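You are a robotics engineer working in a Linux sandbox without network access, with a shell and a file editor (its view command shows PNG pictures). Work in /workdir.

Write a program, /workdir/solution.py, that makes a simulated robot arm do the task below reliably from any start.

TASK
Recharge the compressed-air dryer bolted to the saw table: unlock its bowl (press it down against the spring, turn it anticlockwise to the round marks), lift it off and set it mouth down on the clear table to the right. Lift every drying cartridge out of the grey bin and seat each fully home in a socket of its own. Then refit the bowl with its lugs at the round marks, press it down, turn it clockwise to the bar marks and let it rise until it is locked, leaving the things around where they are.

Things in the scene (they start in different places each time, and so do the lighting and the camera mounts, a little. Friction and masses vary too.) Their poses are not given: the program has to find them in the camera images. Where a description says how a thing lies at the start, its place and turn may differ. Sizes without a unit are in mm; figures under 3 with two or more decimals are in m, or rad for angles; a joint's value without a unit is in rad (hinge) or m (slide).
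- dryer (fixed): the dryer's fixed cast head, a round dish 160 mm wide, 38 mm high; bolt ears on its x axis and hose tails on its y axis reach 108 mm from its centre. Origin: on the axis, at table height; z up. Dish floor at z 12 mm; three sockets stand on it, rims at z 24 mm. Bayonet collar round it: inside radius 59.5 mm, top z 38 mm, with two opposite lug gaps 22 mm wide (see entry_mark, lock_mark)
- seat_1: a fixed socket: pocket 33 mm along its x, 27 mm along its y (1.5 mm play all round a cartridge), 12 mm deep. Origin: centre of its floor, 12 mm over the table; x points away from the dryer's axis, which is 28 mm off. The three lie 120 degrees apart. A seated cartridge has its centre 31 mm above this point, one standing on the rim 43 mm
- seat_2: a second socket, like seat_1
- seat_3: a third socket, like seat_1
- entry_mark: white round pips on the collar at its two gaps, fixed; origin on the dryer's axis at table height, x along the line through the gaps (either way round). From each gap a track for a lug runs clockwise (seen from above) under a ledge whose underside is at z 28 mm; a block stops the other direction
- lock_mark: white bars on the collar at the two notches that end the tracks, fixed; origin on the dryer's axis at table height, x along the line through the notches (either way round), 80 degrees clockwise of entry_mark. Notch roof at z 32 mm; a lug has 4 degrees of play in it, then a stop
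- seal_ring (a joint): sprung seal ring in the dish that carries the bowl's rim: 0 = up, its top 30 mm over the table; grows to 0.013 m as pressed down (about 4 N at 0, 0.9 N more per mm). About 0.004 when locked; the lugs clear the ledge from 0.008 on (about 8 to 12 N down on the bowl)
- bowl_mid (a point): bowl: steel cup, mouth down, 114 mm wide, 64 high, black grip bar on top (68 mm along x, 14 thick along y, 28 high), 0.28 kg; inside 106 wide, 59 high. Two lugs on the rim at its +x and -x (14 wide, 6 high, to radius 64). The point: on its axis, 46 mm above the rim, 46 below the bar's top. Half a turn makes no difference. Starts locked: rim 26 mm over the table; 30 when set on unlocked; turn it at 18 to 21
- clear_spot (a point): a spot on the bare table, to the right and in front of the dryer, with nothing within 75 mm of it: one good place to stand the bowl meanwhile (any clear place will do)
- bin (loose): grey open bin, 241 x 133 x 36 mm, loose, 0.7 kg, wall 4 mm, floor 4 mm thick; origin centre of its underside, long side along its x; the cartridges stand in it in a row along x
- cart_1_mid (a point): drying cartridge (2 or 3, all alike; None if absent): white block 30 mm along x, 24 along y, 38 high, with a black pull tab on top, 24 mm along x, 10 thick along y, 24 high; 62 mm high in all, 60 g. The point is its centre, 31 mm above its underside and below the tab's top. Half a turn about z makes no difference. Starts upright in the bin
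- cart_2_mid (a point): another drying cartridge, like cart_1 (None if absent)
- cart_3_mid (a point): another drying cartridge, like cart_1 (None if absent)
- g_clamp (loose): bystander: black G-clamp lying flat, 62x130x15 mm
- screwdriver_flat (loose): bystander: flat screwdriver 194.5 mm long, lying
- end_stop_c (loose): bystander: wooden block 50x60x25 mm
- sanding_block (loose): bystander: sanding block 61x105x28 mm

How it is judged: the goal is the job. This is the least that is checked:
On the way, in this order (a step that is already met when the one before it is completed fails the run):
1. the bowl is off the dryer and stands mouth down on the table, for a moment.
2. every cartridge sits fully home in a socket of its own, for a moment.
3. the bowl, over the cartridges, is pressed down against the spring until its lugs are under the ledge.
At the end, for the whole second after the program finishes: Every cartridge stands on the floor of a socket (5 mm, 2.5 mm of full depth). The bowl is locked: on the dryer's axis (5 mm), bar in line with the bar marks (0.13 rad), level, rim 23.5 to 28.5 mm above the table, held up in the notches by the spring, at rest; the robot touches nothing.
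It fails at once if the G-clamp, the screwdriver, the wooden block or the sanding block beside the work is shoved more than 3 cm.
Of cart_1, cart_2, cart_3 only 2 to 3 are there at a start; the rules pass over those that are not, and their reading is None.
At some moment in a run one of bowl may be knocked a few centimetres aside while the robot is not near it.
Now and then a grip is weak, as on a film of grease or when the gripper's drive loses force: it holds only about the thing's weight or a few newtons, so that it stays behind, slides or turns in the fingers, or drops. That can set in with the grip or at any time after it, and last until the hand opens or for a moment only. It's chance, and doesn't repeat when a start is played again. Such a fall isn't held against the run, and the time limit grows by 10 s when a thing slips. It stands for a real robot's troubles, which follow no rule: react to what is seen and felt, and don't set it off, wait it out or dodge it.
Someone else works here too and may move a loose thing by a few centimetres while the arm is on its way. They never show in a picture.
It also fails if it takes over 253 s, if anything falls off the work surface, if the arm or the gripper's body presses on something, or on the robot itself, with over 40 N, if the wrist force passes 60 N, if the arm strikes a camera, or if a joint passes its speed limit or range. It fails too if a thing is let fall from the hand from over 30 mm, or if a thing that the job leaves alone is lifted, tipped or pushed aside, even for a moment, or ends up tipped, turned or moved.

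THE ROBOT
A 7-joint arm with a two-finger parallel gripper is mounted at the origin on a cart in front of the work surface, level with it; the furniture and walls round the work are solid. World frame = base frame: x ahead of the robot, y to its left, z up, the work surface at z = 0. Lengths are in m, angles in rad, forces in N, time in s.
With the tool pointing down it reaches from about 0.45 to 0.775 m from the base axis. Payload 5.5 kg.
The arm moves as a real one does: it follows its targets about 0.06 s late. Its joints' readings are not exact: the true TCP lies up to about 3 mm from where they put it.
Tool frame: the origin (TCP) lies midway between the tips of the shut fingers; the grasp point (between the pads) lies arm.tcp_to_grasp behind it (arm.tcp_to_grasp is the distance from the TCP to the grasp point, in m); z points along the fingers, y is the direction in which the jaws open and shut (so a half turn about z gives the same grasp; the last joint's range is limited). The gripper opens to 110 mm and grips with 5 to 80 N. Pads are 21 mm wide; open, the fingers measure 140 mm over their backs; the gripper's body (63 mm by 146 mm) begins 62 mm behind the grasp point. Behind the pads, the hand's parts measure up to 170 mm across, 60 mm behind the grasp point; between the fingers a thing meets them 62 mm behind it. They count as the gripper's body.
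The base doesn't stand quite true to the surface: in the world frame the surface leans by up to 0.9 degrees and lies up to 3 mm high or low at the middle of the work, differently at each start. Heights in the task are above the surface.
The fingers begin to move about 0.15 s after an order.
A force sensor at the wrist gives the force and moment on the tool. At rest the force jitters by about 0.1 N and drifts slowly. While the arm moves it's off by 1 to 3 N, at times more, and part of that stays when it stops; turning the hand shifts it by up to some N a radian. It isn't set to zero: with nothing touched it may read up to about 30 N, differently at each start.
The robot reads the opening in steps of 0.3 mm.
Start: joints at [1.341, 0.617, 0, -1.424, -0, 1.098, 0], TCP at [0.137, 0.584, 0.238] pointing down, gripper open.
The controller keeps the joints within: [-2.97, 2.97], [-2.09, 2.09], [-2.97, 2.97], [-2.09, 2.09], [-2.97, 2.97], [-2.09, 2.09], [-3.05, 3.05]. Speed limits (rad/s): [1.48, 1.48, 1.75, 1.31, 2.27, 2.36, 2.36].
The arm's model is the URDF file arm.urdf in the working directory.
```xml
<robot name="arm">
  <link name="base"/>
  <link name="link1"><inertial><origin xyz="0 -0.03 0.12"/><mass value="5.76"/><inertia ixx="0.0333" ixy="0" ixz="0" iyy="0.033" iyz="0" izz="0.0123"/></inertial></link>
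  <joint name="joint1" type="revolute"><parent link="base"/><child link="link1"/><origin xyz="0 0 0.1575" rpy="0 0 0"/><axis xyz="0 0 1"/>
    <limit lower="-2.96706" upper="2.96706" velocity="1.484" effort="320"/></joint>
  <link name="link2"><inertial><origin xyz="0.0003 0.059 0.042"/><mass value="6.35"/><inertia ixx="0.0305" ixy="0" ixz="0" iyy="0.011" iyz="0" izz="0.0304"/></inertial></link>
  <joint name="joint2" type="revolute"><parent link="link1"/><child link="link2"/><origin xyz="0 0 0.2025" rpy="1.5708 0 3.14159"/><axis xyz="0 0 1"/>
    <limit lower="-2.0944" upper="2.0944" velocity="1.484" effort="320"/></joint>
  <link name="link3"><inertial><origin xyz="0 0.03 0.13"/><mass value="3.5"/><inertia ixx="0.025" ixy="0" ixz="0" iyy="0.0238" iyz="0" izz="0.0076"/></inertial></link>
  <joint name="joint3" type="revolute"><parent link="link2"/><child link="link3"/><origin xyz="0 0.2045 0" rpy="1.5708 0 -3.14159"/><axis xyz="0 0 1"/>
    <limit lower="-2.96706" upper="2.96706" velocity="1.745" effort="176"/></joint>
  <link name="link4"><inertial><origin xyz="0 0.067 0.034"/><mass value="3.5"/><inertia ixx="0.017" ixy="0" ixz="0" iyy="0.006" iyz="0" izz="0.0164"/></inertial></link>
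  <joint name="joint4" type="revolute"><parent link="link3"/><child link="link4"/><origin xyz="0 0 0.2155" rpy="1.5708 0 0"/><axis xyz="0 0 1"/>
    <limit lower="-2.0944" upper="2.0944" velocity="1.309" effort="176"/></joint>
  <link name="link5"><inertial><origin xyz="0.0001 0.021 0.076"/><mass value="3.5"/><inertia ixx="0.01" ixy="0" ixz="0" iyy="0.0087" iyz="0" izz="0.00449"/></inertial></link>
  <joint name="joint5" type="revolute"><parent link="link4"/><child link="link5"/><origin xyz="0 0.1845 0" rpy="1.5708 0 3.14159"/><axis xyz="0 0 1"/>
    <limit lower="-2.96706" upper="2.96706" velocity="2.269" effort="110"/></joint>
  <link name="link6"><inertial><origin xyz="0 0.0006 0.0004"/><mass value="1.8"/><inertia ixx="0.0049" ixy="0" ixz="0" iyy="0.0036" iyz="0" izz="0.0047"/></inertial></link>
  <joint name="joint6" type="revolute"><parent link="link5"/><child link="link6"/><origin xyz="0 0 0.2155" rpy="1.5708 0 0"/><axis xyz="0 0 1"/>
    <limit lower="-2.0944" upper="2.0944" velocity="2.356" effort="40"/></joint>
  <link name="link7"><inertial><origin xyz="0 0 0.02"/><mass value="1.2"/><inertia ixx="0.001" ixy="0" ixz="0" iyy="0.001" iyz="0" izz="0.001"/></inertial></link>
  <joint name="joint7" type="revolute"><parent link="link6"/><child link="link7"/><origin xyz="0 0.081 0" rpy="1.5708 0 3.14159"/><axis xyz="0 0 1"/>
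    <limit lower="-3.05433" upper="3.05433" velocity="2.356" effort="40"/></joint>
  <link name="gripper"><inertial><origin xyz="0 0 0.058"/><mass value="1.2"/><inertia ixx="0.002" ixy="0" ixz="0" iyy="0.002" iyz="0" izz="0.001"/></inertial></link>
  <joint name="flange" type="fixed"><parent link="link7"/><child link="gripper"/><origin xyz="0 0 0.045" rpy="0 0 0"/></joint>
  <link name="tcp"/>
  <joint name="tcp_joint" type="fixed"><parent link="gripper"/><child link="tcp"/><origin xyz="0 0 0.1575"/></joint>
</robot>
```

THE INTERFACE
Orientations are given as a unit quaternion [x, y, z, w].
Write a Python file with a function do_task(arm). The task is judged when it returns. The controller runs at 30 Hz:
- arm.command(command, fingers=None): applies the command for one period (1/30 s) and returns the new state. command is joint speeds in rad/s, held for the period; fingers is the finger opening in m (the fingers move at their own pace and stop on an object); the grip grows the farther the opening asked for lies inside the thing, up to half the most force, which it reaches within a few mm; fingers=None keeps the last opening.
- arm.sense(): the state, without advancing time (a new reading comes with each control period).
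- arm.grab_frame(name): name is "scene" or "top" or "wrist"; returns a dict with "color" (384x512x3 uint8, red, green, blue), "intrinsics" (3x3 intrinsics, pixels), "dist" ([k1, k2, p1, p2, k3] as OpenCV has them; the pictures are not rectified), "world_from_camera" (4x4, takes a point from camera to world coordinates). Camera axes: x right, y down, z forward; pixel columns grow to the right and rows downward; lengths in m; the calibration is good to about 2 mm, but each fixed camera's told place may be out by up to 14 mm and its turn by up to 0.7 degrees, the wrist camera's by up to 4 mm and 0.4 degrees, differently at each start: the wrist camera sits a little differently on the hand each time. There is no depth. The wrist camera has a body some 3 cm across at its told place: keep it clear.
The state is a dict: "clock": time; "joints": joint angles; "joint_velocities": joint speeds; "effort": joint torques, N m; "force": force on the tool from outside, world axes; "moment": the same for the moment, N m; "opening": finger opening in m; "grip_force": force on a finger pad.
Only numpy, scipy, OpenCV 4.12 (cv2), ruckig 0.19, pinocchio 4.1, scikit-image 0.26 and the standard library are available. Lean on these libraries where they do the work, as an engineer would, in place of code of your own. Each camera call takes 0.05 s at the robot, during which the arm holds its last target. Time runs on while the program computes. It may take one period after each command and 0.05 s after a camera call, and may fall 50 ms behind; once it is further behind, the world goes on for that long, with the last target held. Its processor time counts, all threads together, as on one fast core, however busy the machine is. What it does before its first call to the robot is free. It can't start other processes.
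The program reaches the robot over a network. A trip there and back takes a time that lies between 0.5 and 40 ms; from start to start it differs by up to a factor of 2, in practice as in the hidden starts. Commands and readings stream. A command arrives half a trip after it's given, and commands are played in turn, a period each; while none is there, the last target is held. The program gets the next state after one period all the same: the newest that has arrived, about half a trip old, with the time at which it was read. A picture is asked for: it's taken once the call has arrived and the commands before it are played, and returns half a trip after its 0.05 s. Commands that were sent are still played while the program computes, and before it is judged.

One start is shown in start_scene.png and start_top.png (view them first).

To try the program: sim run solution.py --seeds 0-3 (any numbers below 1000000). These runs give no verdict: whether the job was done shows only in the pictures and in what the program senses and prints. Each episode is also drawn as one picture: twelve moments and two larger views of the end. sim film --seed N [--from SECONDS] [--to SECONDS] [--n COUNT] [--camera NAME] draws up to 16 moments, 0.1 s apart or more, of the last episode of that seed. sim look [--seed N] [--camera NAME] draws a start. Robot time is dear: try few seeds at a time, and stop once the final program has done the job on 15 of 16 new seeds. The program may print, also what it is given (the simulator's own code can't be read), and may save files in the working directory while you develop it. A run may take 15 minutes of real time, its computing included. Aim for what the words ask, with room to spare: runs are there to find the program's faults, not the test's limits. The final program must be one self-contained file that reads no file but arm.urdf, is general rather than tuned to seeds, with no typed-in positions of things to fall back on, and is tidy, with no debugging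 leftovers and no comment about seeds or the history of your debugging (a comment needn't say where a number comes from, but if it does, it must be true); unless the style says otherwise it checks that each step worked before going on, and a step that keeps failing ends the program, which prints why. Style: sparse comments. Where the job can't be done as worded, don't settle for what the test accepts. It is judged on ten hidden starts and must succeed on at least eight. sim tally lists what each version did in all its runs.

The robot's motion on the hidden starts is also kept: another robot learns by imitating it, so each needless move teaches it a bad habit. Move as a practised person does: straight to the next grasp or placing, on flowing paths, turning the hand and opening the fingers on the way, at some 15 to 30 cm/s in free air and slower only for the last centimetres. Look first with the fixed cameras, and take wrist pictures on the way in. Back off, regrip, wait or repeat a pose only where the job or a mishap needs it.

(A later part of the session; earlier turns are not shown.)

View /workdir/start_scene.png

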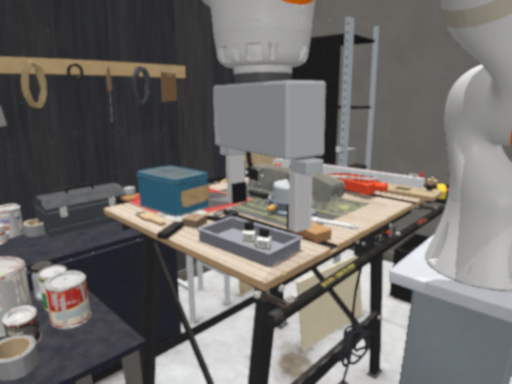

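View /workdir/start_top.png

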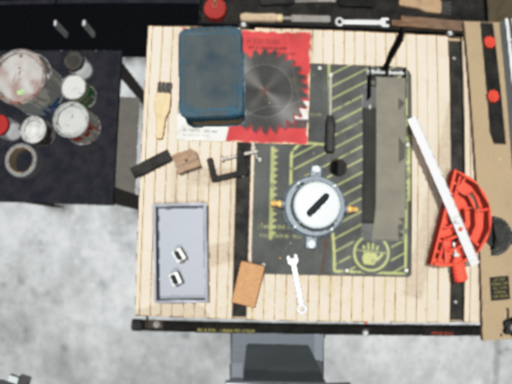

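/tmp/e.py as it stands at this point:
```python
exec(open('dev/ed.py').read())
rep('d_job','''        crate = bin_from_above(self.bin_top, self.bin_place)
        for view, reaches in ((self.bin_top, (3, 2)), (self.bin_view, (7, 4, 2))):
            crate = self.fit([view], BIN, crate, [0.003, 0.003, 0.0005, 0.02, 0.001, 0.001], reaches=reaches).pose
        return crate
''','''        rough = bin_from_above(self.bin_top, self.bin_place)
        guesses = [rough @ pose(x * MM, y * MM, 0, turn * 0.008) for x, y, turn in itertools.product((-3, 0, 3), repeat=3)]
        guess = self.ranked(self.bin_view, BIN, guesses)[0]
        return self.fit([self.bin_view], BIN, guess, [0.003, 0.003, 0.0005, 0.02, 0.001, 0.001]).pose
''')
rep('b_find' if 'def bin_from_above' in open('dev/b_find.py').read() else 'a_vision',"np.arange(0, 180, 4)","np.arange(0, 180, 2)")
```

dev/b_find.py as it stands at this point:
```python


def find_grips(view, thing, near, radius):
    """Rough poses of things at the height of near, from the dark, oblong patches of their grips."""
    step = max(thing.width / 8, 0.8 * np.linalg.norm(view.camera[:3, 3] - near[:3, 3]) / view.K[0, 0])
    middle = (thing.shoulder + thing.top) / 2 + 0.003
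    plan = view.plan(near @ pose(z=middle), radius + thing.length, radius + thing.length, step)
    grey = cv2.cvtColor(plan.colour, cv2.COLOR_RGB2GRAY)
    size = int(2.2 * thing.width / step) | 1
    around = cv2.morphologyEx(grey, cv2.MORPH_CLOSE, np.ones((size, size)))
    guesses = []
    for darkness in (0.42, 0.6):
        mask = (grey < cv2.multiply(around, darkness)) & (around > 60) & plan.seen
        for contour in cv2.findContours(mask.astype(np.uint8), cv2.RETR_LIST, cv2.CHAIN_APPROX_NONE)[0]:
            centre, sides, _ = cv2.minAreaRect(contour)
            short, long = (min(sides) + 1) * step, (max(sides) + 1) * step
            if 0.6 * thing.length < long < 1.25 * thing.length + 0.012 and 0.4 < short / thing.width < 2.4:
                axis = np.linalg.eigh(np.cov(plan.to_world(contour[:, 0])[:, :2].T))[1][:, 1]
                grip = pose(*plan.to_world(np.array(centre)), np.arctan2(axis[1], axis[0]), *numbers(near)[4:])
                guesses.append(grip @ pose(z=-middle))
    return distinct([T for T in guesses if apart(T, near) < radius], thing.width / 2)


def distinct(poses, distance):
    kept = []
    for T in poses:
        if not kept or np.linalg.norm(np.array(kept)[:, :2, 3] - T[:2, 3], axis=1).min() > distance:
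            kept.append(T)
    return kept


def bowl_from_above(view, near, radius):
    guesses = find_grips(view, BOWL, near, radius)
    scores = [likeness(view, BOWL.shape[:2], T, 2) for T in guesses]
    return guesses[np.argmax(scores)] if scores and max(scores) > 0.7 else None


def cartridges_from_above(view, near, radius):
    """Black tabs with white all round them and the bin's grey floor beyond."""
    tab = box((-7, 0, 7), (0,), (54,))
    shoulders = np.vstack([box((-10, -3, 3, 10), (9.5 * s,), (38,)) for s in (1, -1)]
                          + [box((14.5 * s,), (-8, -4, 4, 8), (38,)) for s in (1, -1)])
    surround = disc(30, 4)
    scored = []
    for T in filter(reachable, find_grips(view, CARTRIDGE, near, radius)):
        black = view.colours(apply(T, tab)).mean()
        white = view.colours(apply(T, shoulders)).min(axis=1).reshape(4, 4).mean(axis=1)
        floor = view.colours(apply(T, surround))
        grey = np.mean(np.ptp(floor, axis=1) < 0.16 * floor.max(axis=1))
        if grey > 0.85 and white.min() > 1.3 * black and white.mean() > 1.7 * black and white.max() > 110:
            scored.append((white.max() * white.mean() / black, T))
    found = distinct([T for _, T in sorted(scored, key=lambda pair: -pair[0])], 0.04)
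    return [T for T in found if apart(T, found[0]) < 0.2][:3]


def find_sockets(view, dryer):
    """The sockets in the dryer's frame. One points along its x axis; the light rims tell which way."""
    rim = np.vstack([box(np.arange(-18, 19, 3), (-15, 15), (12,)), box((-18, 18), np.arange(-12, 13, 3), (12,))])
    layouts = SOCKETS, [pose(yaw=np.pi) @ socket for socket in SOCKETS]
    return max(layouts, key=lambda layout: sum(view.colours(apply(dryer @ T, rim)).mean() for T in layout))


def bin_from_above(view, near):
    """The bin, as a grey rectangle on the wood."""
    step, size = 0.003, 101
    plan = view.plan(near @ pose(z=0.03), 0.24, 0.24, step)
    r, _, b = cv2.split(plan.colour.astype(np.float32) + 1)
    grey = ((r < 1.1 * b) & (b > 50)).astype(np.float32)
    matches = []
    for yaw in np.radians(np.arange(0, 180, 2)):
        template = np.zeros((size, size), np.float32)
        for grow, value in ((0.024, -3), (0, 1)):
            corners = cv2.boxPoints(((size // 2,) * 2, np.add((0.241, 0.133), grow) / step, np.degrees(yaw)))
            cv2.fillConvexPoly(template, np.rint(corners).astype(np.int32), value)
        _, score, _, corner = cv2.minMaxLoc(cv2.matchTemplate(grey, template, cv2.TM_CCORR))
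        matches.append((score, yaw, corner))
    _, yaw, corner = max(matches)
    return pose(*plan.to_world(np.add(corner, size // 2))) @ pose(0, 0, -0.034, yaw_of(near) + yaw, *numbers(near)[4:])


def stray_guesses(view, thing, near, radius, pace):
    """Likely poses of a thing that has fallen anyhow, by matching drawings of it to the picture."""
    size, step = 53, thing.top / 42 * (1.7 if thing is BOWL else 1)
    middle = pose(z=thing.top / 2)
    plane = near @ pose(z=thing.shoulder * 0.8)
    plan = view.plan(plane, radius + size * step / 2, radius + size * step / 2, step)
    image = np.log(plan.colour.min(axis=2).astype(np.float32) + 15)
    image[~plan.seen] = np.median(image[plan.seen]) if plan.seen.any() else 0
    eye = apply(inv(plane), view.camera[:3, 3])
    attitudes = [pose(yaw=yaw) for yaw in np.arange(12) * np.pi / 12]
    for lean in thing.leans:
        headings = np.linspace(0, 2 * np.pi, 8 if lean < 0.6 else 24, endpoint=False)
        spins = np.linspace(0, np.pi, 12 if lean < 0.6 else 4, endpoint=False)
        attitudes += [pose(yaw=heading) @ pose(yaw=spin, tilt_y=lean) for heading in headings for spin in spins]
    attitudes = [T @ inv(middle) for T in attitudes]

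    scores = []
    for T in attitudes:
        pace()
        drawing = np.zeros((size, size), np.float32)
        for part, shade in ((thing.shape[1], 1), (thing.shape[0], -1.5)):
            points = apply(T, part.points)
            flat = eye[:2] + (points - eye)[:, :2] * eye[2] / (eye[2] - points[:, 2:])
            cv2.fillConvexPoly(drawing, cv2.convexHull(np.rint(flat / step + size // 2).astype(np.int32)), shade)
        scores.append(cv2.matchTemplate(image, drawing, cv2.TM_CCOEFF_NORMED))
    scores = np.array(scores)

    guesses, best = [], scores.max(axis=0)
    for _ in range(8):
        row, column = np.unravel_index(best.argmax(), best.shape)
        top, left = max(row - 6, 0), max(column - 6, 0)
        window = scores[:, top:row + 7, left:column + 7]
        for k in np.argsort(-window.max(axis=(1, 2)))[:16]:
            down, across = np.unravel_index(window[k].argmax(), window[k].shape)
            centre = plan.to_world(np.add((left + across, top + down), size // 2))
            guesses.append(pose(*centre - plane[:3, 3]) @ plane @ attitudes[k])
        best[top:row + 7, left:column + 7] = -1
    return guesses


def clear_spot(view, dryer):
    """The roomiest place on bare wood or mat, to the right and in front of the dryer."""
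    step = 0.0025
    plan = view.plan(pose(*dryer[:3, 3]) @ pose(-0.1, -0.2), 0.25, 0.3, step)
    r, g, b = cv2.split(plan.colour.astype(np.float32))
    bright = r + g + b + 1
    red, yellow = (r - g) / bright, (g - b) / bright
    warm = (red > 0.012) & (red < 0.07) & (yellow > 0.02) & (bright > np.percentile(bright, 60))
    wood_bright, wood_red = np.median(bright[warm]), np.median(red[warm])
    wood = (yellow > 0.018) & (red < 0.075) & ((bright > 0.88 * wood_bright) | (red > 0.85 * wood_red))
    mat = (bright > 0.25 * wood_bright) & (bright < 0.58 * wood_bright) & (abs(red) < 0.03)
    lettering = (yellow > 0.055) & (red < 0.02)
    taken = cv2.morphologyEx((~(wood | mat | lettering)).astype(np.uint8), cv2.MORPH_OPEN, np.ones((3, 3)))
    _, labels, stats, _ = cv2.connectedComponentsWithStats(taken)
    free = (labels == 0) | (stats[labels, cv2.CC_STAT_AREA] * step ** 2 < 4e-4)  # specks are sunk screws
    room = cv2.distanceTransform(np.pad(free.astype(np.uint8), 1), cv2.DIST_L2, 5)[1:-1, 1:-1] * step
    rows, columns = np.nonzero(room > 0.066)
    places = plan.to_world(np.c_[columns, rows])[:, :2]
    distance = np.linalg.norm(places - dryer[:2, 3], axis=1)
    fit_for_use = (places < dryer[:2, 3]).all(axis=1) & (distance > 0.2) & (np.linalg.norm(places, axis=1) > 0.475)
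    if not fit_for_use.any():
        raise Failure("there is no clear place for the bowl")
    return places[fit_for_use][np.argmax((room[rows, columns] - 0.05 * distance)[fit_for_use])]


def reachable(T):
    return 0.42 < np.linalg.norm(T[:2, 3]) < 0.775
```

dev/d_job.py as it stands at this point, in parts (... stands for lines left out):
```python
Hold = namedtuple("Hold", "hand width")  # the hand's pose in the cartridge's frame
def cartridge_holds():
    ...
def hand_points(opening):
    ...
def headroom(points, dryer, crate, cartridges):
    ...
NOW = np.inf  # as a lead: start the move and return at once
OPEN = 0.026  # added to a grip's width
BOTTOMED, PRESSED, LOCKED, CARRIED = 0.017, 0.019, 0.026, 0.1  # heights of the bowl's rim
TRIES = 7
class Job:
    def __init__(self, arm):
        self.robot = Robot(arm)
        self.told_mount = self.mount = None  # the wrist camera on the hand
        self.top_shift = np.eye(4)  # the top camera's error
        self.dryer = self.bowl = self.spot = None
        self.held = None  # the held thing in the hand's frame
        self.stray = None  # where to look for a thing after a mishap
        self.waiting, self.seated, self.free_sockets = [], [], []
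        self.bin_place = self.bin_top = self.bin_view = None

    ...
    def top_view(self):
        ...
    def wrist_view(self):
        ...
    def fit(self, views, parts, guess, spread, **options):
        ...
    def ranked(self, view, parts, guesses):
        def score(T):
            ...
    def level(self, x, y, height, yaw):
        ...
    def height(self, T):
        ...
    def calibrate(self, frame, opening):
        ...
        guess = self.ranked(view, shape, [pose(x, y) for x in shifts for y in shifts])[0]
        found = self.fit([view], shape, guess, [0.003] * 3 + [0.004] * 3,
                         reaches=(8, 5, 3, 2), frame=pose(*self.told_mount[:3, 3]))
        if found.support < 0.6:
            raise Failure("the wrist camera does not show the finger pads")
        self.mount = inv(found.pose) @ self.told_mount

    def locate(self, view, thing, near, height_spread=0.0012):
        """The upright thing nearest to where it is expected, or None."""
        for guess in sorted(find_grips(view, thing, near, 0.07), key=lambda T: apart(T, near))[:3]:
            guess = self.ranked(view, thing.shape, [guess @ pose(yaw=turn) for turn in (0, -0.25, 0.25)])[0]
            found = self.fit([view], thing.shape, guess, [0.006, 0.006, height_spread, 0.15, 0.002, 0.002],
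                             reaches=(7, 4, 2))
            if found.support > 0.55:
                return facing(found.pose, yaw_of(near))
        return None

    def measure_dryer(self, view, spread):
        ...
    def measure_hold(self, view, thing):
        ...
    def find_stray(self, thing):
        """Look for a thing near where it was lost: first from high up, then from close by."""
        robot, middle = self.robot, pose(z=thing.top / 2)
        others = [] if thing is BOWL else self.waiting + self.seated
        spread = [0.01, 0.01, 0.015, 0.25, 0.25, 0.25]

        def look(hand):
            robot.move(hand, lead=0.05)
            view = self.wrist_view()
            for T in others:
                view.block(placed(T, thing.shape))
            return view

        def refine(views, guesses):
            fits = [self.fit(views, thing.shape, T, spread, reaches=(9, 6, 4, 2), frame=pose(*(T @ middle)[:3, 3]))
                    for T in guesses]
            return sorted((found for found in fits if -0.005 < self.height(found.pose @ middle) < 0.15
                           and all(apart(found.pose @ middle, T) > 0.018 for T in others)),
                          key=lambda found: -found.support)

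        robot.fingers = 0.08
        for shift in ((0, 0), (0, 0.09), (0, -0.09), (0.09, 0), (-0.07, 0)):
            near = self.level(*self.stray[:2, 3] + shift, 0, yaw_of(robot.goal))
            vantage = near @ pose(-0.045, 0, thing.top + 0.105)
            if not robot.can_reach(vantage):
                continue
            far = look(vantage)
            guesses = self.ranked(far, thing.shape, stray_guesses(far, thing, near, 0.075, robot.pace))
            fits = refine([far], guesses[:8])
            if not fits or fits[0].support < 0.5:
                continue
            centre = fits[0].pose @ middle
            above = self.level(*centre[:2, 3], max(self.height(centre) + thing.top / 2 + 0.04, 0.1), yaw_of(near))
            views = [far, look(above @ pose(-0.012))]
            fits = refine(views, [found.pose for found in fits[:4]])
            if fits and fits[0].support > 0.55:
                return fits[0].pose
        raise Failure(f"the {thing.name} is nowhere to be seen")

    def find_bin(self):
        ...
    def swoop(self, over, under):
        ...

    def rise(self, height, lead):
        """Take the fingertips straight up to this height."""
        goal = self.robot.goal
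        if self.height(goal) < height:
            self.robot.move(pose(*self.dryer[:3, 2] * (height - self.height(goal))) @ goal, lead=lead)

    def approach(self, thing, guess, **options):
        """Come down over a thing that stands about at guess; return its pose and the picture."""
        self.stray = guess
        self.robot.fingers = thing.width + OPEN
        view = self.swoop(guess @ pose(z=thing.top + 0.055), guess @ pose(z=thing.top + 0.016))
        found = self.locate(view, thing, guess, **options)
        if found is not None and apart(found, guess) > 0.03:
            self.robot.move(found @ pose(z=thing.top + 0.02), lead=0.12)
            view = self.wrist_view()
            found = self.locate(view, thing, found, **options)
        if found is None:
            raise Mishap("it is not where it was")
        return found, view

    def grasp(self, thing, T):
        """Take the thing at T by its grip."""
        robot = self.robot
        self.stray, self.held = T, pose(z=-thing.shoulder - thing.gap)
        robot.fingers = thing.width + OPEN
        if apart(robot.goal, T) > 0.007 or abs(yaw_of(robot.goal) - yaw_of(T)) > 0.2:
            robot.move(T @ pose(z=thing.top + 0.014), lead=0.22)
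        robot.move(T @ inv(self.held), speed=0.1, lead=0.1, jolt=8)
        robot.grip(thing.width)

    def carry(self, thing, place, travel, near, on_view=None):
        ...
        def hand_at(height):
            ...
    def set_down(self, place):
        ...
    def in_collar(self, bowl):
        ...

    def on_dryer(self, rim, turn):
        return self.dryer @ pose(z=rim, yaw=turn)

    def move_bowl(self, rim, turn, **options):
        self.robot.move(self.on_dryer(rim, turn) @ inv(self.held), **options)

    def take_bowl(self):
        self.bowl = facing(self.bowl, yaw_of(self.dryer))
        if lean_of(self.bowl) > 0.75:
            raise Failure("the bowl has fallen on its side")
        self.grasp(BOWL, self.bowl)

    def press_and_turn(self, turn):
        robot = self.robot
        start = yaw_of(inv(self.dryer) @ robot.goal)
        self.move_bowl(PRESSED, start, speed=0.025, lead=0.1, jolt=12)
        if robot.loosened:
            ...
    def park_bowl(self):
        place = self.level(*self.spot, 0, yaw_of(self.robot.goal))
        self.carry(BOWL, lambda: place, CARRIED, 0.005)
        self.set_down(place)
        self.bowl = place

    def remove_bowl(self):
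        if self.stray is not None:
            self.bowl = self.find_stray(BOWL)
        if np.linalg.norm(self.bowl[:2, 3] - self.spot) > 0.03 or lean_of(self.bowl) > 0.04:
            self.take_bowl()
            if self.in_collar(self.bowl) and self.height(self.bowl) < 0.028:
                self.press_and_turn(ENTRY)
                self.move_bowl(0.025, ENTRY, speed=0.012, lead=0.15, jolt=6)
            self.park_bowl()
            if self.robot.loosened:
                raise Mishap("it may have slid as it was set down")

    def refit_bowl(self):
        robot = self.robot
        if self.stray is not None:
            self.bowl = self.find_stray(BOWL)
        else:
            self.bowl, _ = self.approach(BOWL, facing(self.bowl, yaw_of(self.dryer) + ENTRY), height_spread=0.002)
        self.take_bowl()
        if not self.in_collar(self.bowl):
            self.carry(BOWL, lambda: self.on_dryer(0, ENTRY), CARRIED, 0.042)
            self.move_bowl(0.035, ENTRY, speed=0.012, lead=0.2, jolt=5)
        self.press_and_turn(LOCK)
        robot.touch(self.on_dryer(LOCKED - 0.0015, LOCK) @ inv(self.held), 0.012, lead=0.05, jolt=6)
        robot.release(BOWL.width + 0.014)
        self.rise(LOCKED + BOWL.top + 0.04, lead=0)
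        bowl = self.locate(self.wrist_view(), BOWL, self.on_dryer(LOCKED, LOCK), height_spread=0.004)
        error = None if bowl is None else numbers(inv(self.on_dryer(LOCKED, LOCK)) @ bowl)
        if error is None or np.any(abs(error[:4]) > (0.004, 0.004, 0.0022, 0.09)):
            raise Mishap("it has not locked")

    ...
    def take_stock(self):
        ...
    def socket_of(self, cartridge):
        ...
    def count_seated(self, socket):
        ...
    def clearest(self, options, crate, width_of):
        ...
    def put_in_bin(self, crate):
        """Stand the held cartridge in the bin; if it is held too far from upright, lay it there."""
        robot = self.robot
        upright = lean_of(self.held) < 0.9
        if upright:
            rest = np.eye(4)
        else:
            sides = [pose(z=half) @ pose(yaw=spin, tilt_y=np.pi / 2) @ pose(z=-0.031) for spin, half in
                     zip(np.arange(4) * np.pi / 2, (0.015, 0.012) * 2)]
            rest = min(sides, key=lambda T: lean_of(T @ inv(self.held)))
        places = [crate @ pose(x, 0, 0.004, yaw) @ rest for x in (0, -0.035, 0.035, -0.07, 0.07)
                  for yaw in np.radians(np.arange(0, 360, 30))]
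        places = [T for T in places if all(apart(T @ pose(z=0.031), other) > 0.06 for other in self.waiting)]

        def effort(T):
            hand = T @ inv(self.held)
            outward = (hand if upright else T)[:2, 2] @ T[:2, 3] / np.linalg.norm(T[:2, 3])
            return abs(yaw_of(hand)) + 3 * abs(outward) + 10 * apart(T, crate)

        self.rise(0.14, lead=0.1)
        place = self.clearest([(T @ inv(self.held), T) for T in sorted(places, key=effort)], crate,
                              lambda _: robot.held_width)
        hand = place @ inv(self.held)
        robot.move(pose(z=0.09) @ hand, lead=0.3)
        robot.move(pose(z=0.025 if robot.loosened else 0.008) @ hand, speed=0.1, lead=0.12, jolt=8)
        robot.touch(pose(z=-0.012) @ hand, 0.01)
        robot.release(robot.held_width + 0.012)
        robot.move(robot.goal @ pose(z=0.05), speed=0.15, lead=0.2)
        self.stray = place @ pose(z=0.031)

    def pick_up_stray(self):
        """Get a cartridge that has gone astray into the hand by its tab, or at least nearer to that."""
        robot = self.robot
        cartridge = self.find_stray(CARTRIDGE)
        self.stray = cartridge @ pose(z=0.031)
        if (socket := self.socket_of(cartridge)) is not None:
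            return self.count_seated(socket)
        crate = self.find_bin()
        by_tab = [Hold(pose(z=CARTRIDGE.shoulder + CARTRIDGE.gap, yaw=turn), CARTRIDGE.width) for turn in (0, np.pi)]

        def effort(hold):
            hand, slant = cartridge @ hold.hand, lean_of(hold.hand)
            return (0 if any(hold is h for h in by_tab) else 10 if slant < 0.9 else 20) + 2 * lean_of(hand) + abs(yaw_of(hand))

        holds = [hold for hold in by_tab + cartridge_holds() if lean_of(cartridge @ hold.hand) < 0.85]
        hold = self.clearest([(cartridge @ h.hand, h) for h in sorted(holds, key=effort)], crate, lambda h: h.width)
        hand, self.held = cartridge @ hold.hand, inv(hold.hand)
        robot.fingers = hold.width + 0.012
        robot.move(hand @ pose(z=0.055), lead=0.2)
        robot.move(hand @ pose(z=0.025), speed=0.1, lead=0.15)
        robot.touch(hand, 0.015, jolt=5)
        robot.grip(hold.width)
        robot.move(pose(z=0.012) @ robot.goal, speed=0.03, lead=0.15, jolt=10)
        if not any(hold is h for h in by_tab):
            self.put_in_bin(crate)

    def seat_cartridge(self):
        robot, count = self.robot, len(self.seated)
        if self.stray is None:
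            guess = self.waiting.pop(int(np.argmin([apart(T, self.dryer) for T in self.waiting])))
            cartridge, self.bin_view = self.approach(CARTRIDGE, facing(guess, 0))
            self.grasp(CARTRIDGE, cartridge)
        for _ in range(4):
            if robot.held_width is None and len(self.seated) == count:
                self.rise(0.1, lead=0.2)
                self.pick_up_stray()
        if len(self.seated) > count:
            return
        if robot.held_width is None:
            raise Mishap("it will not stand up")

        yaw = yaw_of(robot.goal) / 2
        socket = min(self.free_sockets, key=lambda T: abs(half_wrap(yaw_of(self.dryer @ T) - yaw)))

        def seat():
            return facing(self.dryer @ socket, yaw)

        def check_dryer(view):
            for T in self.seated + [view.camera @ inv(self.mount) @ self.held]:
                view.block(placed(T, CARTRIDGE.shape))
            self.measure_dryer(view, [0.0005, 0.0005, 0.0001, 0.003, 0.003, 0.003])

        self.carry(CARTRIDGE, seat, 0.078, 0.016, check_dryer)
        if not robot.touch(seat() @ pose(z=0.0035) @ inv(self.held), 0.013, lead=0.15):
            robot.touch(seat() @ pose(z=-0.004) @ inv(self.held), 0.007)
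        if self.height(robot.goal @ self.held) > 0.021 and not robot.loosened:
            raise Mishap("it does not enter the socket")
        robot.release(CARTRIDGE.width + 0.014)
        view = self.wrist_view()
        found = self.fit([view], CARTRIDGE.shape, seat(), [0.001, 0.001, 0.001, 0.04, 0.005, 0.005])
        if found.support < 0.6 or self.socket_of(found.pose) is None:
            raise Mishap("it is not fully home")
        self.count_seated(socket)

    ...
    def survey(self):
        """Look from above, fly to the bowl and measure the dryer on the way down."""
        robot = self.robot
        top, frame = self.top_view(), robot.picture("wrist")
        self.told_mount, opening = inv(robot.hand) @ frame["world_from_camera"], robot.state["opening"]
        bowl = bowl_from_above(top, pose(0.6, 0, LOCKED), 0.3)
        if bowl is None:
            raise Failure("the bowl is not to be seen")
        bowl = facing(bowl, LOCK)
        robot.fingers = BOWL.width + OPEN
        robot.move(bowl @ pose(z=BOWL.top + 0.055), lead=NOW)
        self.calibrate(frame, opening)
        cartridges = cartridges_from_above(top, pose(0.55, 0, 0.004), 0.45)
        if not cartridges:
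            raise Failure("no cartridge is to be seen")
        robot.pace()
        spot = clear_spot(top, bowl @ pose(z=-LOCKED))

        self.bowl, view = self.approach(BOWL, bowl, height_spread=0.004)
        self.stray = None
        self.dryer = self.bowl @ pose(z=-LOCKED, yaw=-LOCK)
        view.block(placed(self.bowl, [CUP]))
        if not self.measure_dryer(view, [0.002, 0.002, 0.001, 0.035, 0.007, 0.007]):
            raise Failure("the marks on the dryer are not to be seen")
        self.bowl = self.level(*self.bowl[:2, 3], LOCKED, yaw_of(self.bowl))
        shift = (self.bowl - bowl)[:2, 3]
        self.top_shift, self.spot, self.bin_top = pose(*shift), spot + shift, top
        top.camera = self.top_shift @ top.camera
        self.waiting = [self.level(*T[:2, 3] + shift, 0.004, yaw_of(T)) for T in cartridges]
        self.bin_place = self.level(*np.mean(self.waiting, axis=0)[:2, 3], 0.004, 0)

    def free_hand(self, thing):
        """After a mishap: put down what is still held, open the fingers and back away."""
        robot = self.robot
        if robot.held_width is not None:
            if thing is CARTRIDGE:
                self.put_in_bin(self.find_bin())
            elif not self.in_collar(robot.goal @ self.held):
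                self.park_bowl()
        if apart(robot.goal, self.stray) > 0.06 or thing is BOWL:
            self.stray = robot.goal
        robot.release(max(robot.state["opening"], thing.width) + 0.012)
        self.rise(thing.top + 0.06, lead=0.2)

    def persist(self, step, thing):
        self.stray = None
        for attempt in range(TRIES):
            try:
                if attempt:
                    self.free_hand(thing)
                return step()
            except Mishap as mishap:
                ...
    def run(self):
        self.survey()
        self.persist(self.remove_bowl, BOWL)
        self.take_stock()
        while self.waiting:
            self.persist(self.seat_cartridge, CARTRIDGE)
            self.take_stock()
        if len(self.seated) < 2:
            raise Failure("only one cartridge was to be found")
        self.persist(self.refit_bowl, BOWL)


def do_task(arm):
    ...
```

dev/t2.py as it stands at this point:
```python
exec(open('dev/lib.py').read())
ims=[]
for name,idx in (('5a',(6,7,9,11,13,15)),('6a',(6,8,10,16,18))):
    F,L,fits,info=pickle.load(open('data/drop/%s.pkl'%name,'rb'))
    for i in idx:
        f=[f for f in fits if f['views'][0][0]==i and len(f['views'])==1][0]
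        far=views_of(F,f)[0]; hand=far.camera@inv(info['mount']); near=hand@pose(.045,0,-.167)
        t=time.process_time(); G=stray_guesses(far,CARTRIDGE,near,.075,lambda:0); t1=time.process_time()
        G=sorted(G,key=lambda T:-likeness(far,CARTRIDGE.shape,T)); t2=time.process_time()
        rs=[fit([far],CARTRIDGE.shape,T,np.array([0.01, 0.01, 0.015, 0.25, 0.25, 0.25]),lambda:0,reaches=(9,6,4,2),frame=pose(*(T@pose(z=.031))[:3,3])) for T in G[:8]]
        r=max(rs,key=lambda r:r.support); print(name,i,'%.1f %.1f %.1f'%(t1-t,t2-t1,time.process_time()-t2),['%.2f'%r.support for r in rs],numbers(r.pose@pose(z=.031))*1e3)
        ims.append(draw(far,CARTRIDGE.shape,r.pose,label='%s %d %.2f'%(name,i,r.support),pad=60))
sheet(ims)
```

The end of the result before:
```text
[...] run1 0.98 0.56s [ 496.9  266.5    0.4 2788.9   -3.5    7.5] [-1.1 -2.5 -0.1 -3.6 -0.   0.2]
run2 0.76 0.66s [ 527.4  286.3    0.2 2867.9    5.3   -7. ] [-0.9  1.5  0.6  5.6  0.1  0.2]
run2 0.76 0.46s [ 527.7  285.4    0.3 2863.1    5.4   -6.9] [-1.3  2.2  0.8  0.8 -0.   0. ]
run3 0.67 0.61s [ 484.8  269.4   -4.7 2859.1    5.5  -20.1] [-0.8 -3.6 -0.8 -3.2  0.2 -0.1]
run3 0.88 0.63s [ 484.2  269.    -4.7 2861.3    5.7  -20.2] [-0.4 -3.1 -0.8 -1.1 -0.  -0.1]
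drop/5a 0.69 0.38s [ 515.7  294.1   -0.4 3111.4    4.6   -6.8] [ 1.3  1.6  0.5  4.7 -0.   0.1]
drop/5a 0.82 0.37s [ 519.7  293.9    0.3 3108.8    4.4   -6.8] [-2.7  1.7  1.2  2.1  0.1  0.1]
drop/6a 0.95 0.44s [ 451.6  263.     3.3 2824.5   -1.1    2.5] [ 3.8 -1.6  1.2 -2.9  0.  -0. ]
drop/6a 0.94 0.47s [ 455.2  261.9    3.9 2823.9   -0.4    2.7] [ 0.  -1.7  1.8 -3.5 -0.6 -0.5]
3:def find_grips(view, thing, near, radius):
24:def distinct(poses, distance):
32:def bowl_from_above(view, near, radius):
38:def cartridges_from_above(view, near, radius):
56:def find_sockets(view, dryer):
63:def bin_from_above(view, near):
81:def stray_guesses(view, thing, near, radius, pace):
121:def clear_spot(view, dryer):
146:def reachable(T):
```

```bash
cd /workdir; cat > /tmp/e.py <<'E'
exec(open('dev/ed.py').read())
rep('d_job','''        guesses = [rough @ pose(x * MM, y * MM, 0, turn * 0.008) for x, y, turn in itertools.product((-3, 0, 3), repeat=3)]
        guess = self.ranked(self.bin_view, BIN, guesses)[0]
        return self.fit([self.bin_view], BIN, guess, [0.003, 0.003, 0.0005, 0.02, 0.001, 0.001]).pose
''','''        fits = [self.fit([self.bin_view], BIN, rough @ pose(x, y), [0.003, 0.003, 0.0005, 0.02, 0.001, 0.001])
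                for x, y in itertools.product((-0.005, 0, 0.005), repeat=2)]
        return max(fits, key=lambda found: found.support).pose
''')
E
python3 /tmp/e.py; python3 dev/t.py | grep -E '^(run|drop)'
```

```text
run0 0.71 0.60s [472.  292.2   3.  118.2   7.2  -1.5] [-0.3 -0.2 -0.9 13.5  0.1  0.3]
run0 0.88 0.51s [469.2 291.2   3.4 117.2   7.4  -1.9] [-3.2 -0.9 -0.4 12.5  0.2 -0.2]
run1 0.97 0.52s [ 497.4  266.6    0.2 2789.    -3.4    7.7] [-1.5 -2.7 -0.2 -3.5 -0.1 -0.1]
run1 0.98 0.43s [ 496.9  266.5    0.4 2788.9   -3.5    7.5] [-1.1 -2.5 -0.1 -3.6 -0.   0.2]
run2 0.76 0.42s [ 527.4  286.3    0.2 2867.9    5.3   -7. ] [-0.9  1.5  0.6  5.6  0.1  0.2]
run2 0.76 0.47s [ 527.7  285.5    0.4 2863.     5.4   -6.9] [-1.3  2.2  0.8  0.6 -0.   0. ]
run3 0.67 0.47s [ 484.8  269.4   -4.6 2859.3    5.5  -20.2] [-0.8 -3.6 -0.6 -3.   0.1 -0.1]
run3 0.88 0.41s [ 484.2  269.    -4.7 2861.3    5.7  -20.2] [-0.4 -3.1 -0.8 -1.  -0.  -0.1]
drop/5a 0.78 0.45s [ 517.   301.8    0.  3107.6    4.5   -6.9] [ 0.3 -6.1  0.8  0.9  0.   0.2]
drop/5a 0.97 0.45s [ 522.   301.4    0.5 3106.7    4.6   -6.7] [-4.7 -5.8  1.3  0.1 -0.   0. ]
drop/6a 1.00 0.58s [ 460.   260.2    3.4 2824.5   -1.1    2.4] [-5.1 -1.6  1.3 -3.   0.   0. ]
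drop/6a 0.93 0.73s [ 455.2  261.9    3.9 2823.8   -0.4    2.7] [ 0.  -1.7  1.8 -3.6 -0.6 -0.5]
```

```bash
cd /workdir; cat > /tmp/e.py <<'E'
exec(open('dev/ed.py').read())
rep('b_find',
'''    guesses, best = [], scores.max(axis=0)
''','''    guesses = [T for z in (0.002, 0.013, 0.026) for T in find_grips(view, thing, near @ pose(z=z), radius)]
    best = scores.max(axis=0)
''',
'''def clear_spot(view, dryer):
    """The roomiest place on bare wood or mat, to the right and in front of the dryer."""''',
'''def clear_places(view, dryer):
    """Places on bare wood or mat with room for the bowl, and the best to the dryer's right and front."""''',
"    return places[fit_for_use][np.argmax((room[rows, columns] - 0.05 * distance)[fit_for_use])]",
"    return places, places[np.argmax(np.where(fit_for_use, room[rows, columns] - 0.05 * distance, -1))]")
rep('d_job',
'''        self.dryer = self.bowl = self.spot = None
        self.held = None  # the held thing in the hand's frame
        self.stray = None  # where to look for a thing after a mishap
        self.waiting, self.seated, self.free_sockets = [], [], []
        self.bin_place = self.bin_top = self.bin_view = None
''','''        self.dryer = self.bowl = self.spot = self.clear = None
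        self.waiting, self.seated, self.free_sockets = [], [], []
        self.bin_place = self.bin_top = self.approach_view = None
        self.expected = None  # where the thing being worked on should stand
        self.astray = False  # whether it may instead lie anyhow near there
        self.held = None  # its pose in the hand's frame
        self.attempt = 0
''',
"self.level(*self.stray[:2, 3] + shift","self.level(*self.expected[:2, 3] + shift",
"stray_guesses(far, thing, near, 0.075, robot.pace))\n            fits = refine([far], guesses[:8])","stray_guesses(far, thing, near, 0.09, robot.pace))\n            fits = refine([far], guesses[:12])",
"((0, 0), (0, 0.09), (0, -0.09), (0.09, 0), (-0.07, 0))","((0, 0), (0, -0.1), (0, 0.1), (0.09, 0), (-0.07, 0))",
"        robot.fingers = 0.08\n","        robot.fingers = 0.08\n        self.rise(0.1, lead=0.2)\n",
"[self.bin_view], BIN","[self.approach_view], BIN",
'''    def approach(self, thing, guess, **options):
        """Come down over a thing that stands about at guess; return its pose and the picture."""
        self.stray = guess
        self.robot.fingers = thing.width + OPEN
        view = self.swoop(guess @ pose(z=thing.top + 0.055), guess @ pose(z=thing.top + 0.016))
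        found = self.locate(view, thing, guess, **options)
        if found is not None and apart(found, guess) > 0.03:
            self.robot.move(found @ pose(z=thing.top + 0.02), lead=0.12)
            view = self.wrist_view()
            found = self.locate(view, thing, found, **options)
        if found is None:
            raise Mishap("it is not where it was")
        return found, view
''','''    def approach(self, thing, height_spread):
        """Come down over the expected thing and return its pose."""
        guess = self.expected
        self.robot.fingers = thing.width + OPEN
        self.approach_view = self.swoop(guess @ pose(z=thing.top + 0.055), guess @ pose(z=thing.top + 0.016))
        found = self.locate(self.approach_view, thing, guess, height_spread)
        if found is not None and apart(found, guess) > 0.03:
            self.expected = found
            self.robot.move(found @ pose(z=thing.top + 0.02), lead=0.12)
            self.approach_view = self.wrist_view()
            found = self.locate(self.approach_view, thing, found, height_spread)
        if found is None:
            self.astray = True
            raise Mishap("it is not where it was")
        return found
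''',
"def locate(self, view, thing, near, height_spread=0.0012):","def locate(self, view, thing, near, height_spread):",
"self.stray, self.held = T, pose(","self.expected, self.held = T, pose(",
'''    def take_bowl(self):
        self.bowl = facing(self.bowl, yaw_of(self.dryer))
        if lean_of(self.bowl) > 0.75:
            raise Failure("the bowl has fallen on its side")
        self.grasp(BOWL, self.bowl)
''','''    def find_bowl(self):
        found = self.find_stray(BOWL) if self.astray else self.approach(BOWL, 0.003)
        if lean_of(found) > 0.75:
            raise Failure("the bowl has fallen on its side")
        self.bowl = facing(found, yaw_of(self.dryer) if self.in_collar(found) else yaw_of(self.robot.goal))

    def draw_clear(self):
        """A knock may have left the bowl under something that overhangs: slide it out before lifting."""
        ways = self.clear - self.bowl[:2, 3]
        way = min(ways, key=np.linalg.norm)
        if self.height(self.bowl) < 0.008 and 0.008 < np.linalg.norm(way) < 0.06:
            self.robot.move(pose(*way, 0.012) @ self.robot.goal, speed=0.1, lead=0.2, jolt=8)
''',
'''        self.bowl = place

    def remove_bowl(self):
        if self.stray is not None:
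            self.bowl = self.find_stray(BOWL)
        if np.linalg.norm(self.bowl[:2, 3] - self.spot) > 0.03 or lean_of(self.bowl) > 0.04:
            self.take_bowl()
            if self.in_collar(self.bowl) and self.height(self.bowl) < 0.028:
''','''        self.bowl = self.expected = place

    def remove_bowl(self):
        if self.attempt:
            self.find_bowl()
        if np.linalg.norm(self.bowl[:2, 3] - self.spot) > 0.03 or lean_of(self.bowl) > 0.04:
            self.grasp(BOWL, self.bowl)
            if self.in_collar(self.bowl) and abs(yaw_of(self.bowl) - yaw_of(self.dryer) - ENTRY) > 0.06:
''',
'''        if self.stray is not None:
            self.bowl = self.find_stray(BOWL)
        else:
            self.bowl, _ = self.approach(BOWL, facing(self.bowl, yaw_of(self.dryer) + ENTRY), height_spread=0.002)
        self.take_bowl()
        if not self.in_collar(self.bowl):
''','''        self.find_bowl()
        self.grasp(BOWL, self.bowl)
        if not self.in_collar(self.bowl):
            self.draw_clear()
''',
"self.on_dryer(LOCKED, LOCK), height_spread=0.004)","self.on_dryer(LOCKED, LOCK), 0.004)",
"        self.stray = place @ pose(z=0.031)\n","        self.expected, self.astray = (facing(place, 0), False) if upright else (place @ pose(z=0.031), True)\n",
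'''    def pick_up_stray(self):
        """Get a cartridge that has gone astray into the hand by its tab, or at least nearer to that."""
        robot = self.robot
        cartridge = self.find_stray(CARTRIDGE)
        self.stray = cartridge @ pose(z=0.031)
        if (socket := self.socket_of(cartridge)) is not None:
            return self.count_seated(socket)
        crate = self.find_bin()
''','''    def pick_up_stray(self, cartridge):
        """Take a fallen cartridge by its tab if it stands; else take it anyhow and right it in the bin."""
        robot, crate = self.robot, self.find_bin()
        self.expected = cartridge @ pose(z=0.031)
''',
'''    def seat_cartridge(self):
        robot, count = self.robot, len(self.seated)
        if self.stray is None:
            guess = self.waiting.pop(int(np.argmin([apart(T, self.dryer) for T in self.waiting])))
            cartridge, self.bin_view = self.approach(CARTRIDGE, facing(guess, 0))
            self.grasp(CARTRIDGE, cartridge)
        for _ in range(4):
            if robot.held_width is None and len(self.seated) == count:
                self.rise(0.1, lead=0.2)
                self.pick_up_stray()
        if len(self.seated) > count:
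            return
        if robot.held_width is None:
            raise Mishap("it will not stand up")

''','''    def seat_cartridge(self):
        robot = self.robot
        for _ in range(4):
            if not self.astray:
                self.grasp(CARTRIDGE, self.approach(CARTRIDGE, 0.0012))
            elif (socket := self.socket_of(cartridge := self.find_stray(CARTRIDGE))) is not None:
                return self.count_seated(socket)
            else:
                self.pick_up_stray(cartridge)
            if robot.held_width is not None:
                break
        else:
            raise Mishap("it will not stand up")

''',
"        bowl = facing(bowl, LOCK)\n","        self.expected = bowl = facing(bowl, LOCK)\n",
'''        spot = clear_spot(top, bowl @ pose(z=-LOCKED))

        self.bowl, view = self.approach(BOWL, bowl, height_spread=0.004)
        self.stray = None
        self.dryer = self.bowl @ pose(z=-LOCKED, yaw=-LOCK)
        view.block(placed(self.bowl, [CUP]))
        if not self.measure_dryer(view, [''','''        clear, spot = clear_places(top, bowl @ pose(z=-LOCKED))

        self.bowl = self.approach(BOWL, 0.004)
        self.dryer = self.bowl @ pose(z=-LOCKED, yaw=-LOCK)
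        self.approach_view.block(placed(self.bowl, [CUP]))
        if not self.measure_dryer(self.approach_view, [''',
"self.top_shift, self.spot, self.bin_top = pose(*shift), spot + shift, top","self.top_shift, self.clear, self.spot, self.bin_top = pose(*shift), clear + shift, spot + shift, top",
'''        if robot.held_width is not None:
            if thing is CARTRIDGE:
                self.put_in_bin(self.find_bin())
            elif not self.in_collar(robot.goal @ self.held):
                self.park_bowl()
        if apart(robot.goal, self.stray) > 0.06 or thing is BOWL:
            self.stray = robot.goal
        robot.release(max(robot.state["opening"], thing.width) + 0.012)
        self.rise(thing.top + 0.06, lead=0.2)

    def persist(self, step, thing):
        self.stray = None
        for attempt in range(TRIES):
            try:
                if attempt:
''','''        if robot.held_width is not None:
            if thing is CARTRIDGE:
                return self.put_in_bin(self.find_bin())
            if not self.in_collar(robot.goal @ self.held):
                self.park_bowl()
        if apart(robot.goal, self.expected) > 0.025 or self.attempt > 2:
            self.expected, self.astray = robot.goal, True
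        self.expected = self.level(*self.expected[:2, 3], self.height(self.expected), yaw_of(robot.goal))
        robot.release(max(robot.state["opening"], thing.width) + 0.012)
        self.rise(self.height(robot.goal) + 0.03, lead=0.2)

    def persist(self, step, thing, expected):
        self.expected, self.astray = expected, False
        for attempt in range(TRIES):
            self.attempt = attempt
            try:
                if attempt:
''',
"self.persist(self.remove_bowl, BOWL)","self.persist(self.remove_bowl, BOWL, self.bowl)",
"            self.persist(self.seat_cartridge, CARTRIDGE)\n","            self.waiting.sort(key=lambda T: apart(T, self.dryer))\n            self.persist(self.seat_cartridge, CARTRIDGE, facing(self.waiting.pop(0), 0))\n",
"self.persist(self.refit_bowl, BOWL)","self.persist(self.refit_bowl, BOWL, facing(self.bowl, yaw_of(self.dryer) + ENTRY))")
E
python3 /tmp/e.py; sed -i 's/near,.075/near,.09/; s/G\[:8\]/G[:12]/' dev/t2.py; python3 dev/t2.py; grep -n "stray\b" dev/d_job.py
cat > dev/t3.py <<'E'
exec(open('dev/lib.py').read())
true=[2,3,3,3,3,2,2,3,2,3,2,3,3,2,3,2,2,2,2,3,2,3,3,2]
for s in range(24):
    st,F=pickle.load(open('data/s%02d.pkl'%s,'rb')); top=View(F['top'],F['top']['world_from_camera'])
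    b=bowl_from_above(top,pose(.6,0,LOCKED),.3); c=cartridges_from_above(top,pose(.55,0,.004),.45); P,sp=clear_places(top,b@pose(z=-LOCKED))
    print(s,len(c)==true[s],numbers(b)[:4]*1e3,sp*1e3,len(P))
E
python3 dev/t3.py
```

```text
5a 6 1.4 0.5 0.6 ['0.56', '0.46', '0.46', '0.41', '0.45', '0.30', '0.30', '0.30', '0.52', '0.28', '0.25', '0.30'] [  601.8    -1.     32.7 -2854.8  -143.6   -90.2]
5a 7 0.4 0.4 0.5 ['0.39', '0.32', '0.33', '0.57', '0.38', '0.34', '0.33', '0.26', '0.38', '0.25', '0.40', '0.42'] [ 566.1   53.6   58.8 2914.4  -54.1   39. ]
5a 9 0.4 0.5 0.6 ['0.40', '0.48', '0.40', '0.74', '0.35', '0.39', '0.32', '0.39', '0.54', '0.36', '0.49', '0.43'] [ 610.    13.7   68.6 1875.3  -23.6  125.2]
5a 11 0.4 0.4 0.6 ['0.85', '0.84', '0.84', '0.51', '0.84', '0.85', '0.52', '0.47', '0.84', '0.85', '0.85', '0.49'] [  443.4   288.2    16.6 -2565.2 -1392.4  -878.8]
5a 13 0.4 0.4 0.6 ['0.82', '0.82', '0.83', '0.83', '0.50', '0.50', '0.46', '0.46', '0.81', '0.81', '0.69', '0.69'] [  445.1   286.     18.7 -2566.6 -1366.5  -897.8]
5a 15 0.3 0.3 0.2 ['0.98', '0.98', '0.98', '0.84', '0.36', '0.39', '0.31', '0.23', '0.36', '0.32', '0.32', '0.18'] [  448.4   285.9    28.7 -2586.4    12.3     4.3]
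6a 6 0.4 0.6 0.6 ['0.83', '0.49', '0.38', '0.83', '0.72', '0.70', '0.51', '0.52', '0.49', '0.32', '0.32', '0.29'] [ 457.8   76.3   15.2 -417.8 1470.1 -646.4]
6a 8 0.4 0.4 0.7 ['0.85', '0.85', '0.86', '0.50', '0.50', '0.80', '0.80', '0.86', '0.53', '0.53', '0.58', '0.72'] [ 498.   251.5   22.8  180.3 1637.2  365.2]
6a 10 0.4 0.3 0.3 ['0.97', '0.97', '0.97', '0.97', '0.96', '0.97', '0.97', '0.97', '0.97', '0.79', '0.96', '0.70'] [462.9 264.8  33.  756.8  -6.   -9.4]
6a 16 0.3 0.3 0.5 ['0.46', '0.46', '0.38', '0.42', '0.42', '0.35', '0.35', '0.54', '0.31', '0.32', '0.46', '0.43'] [  447.1   111.     30.6 -3126.2 -1072.4   -74.4]
6a 18 0.3 0.3 0.4 ['0.89', '0.87', '0.54', '0.54', '0.53', '0.53', '0.54', '0.54', '0.49', '0.74', '0.86', '0.77'] [  373.4   293.2    16.5 -2915.  -1505.7  -370.4]
62:        self.astray = False  # whether it may instead lie anyhow near there
143:    def find_stray(self, thing):
218:            self.astray = True
277:        found = self.find_stray(BOWL) if self.astray else self.approach(BOWL, 0.003)
405:        self.expected, self.astray = (facing(place, 0), False) if upright else (place @ pose(z=0.031), True)
407:    def pick_up_stray(self, cartridge):
432:            if not self.astray:
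434:            elif (socket := self.socket_of(cartridge := self.find_stray(CARTRIDGE))) is not None:
437:                self.pick_up_stray(cartridge)
507:            self.expected, self.astray = robot.goal, True
513:        self.expected, self.astray = expected, False
0 True [ 598.5  -51.7   26.  1951.3] [ 408.5 -244.2] 2685
1 True [ 545.9   52.2   26.  2756.8] [ 413.4 -235.3] 3102
2 True [ 567.4   45.1   26.  1939.8] [ 414.9 -232.4] 3902
3 True [ 578.6  -28.4   26.  2394.5] [ 396.1 -283.4] 1492
4 True [ 592.     7.6   26.  2307.2] [ 404.5 -249.9] 3167
5 True [ 587.4   36.6   26.  2202.7] [ 409.9 -243.4] 2956
6 True [ 519.4  -33.4   26.  2319.4] [ 409.4 -255.9] 1293
7 True [ 580.    40.6   26.  2189.4] [ 412.5 -236.9] 3737
8 True [ 560.3   42.1   26.  2707.8] [ 405.3 -247.9] 3919
9 True [ 584.4  -30.3   26.  2727.6] [ 419.4 -235.3] 1374
10 True [ 603.2  -16.8   26.  2389.1] [ 410.7 -241.8] 2909
11 True [ 530.6   14.5   26.  1968.4] [ 403.1 -253. ] 2677
12 True [ 554.2   58.3   26.  2103.1] [ 411.7 -239.2] 3738
13 True [ 580.6   40.    26.  2067.9] [ 418.1 -227.5] 3798
14 True [ 543.6   47.5   26.  2280.5] [ 411.1 -240. ] 2394
15 False [ 581.7   42.8   26.  1985.4] [ 409.2 -242.2] 5249
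16 True [ 585.6  -17.5   26.  2304.3] [ 398.1 -260. ] 3212
17 True [ 556.3   27.9   26.  2083.7] [ 408.8 -242.1] 3639
18 True [ 568.3   40.2   26.  2039.7] [ 418.3 -227.3] 3157
19 True [ 575.9   59.3   26.  2012.3] [ 425.9 -213.2] 3105
20 True [ 591.   -47.1   26.  2468.8] [ 388.5 -292.1] 1089
21 True [ 564.2   58.    26.  2514.7] [ 416.7 -232. ] 4039
22 True [ 573.2  -10.8   26.  2597.5] [ 405.7 -248.3] 2843
23 True [ 581.1   17.8   26.  2040.8] [ 406.1 -247.2] 3361
```

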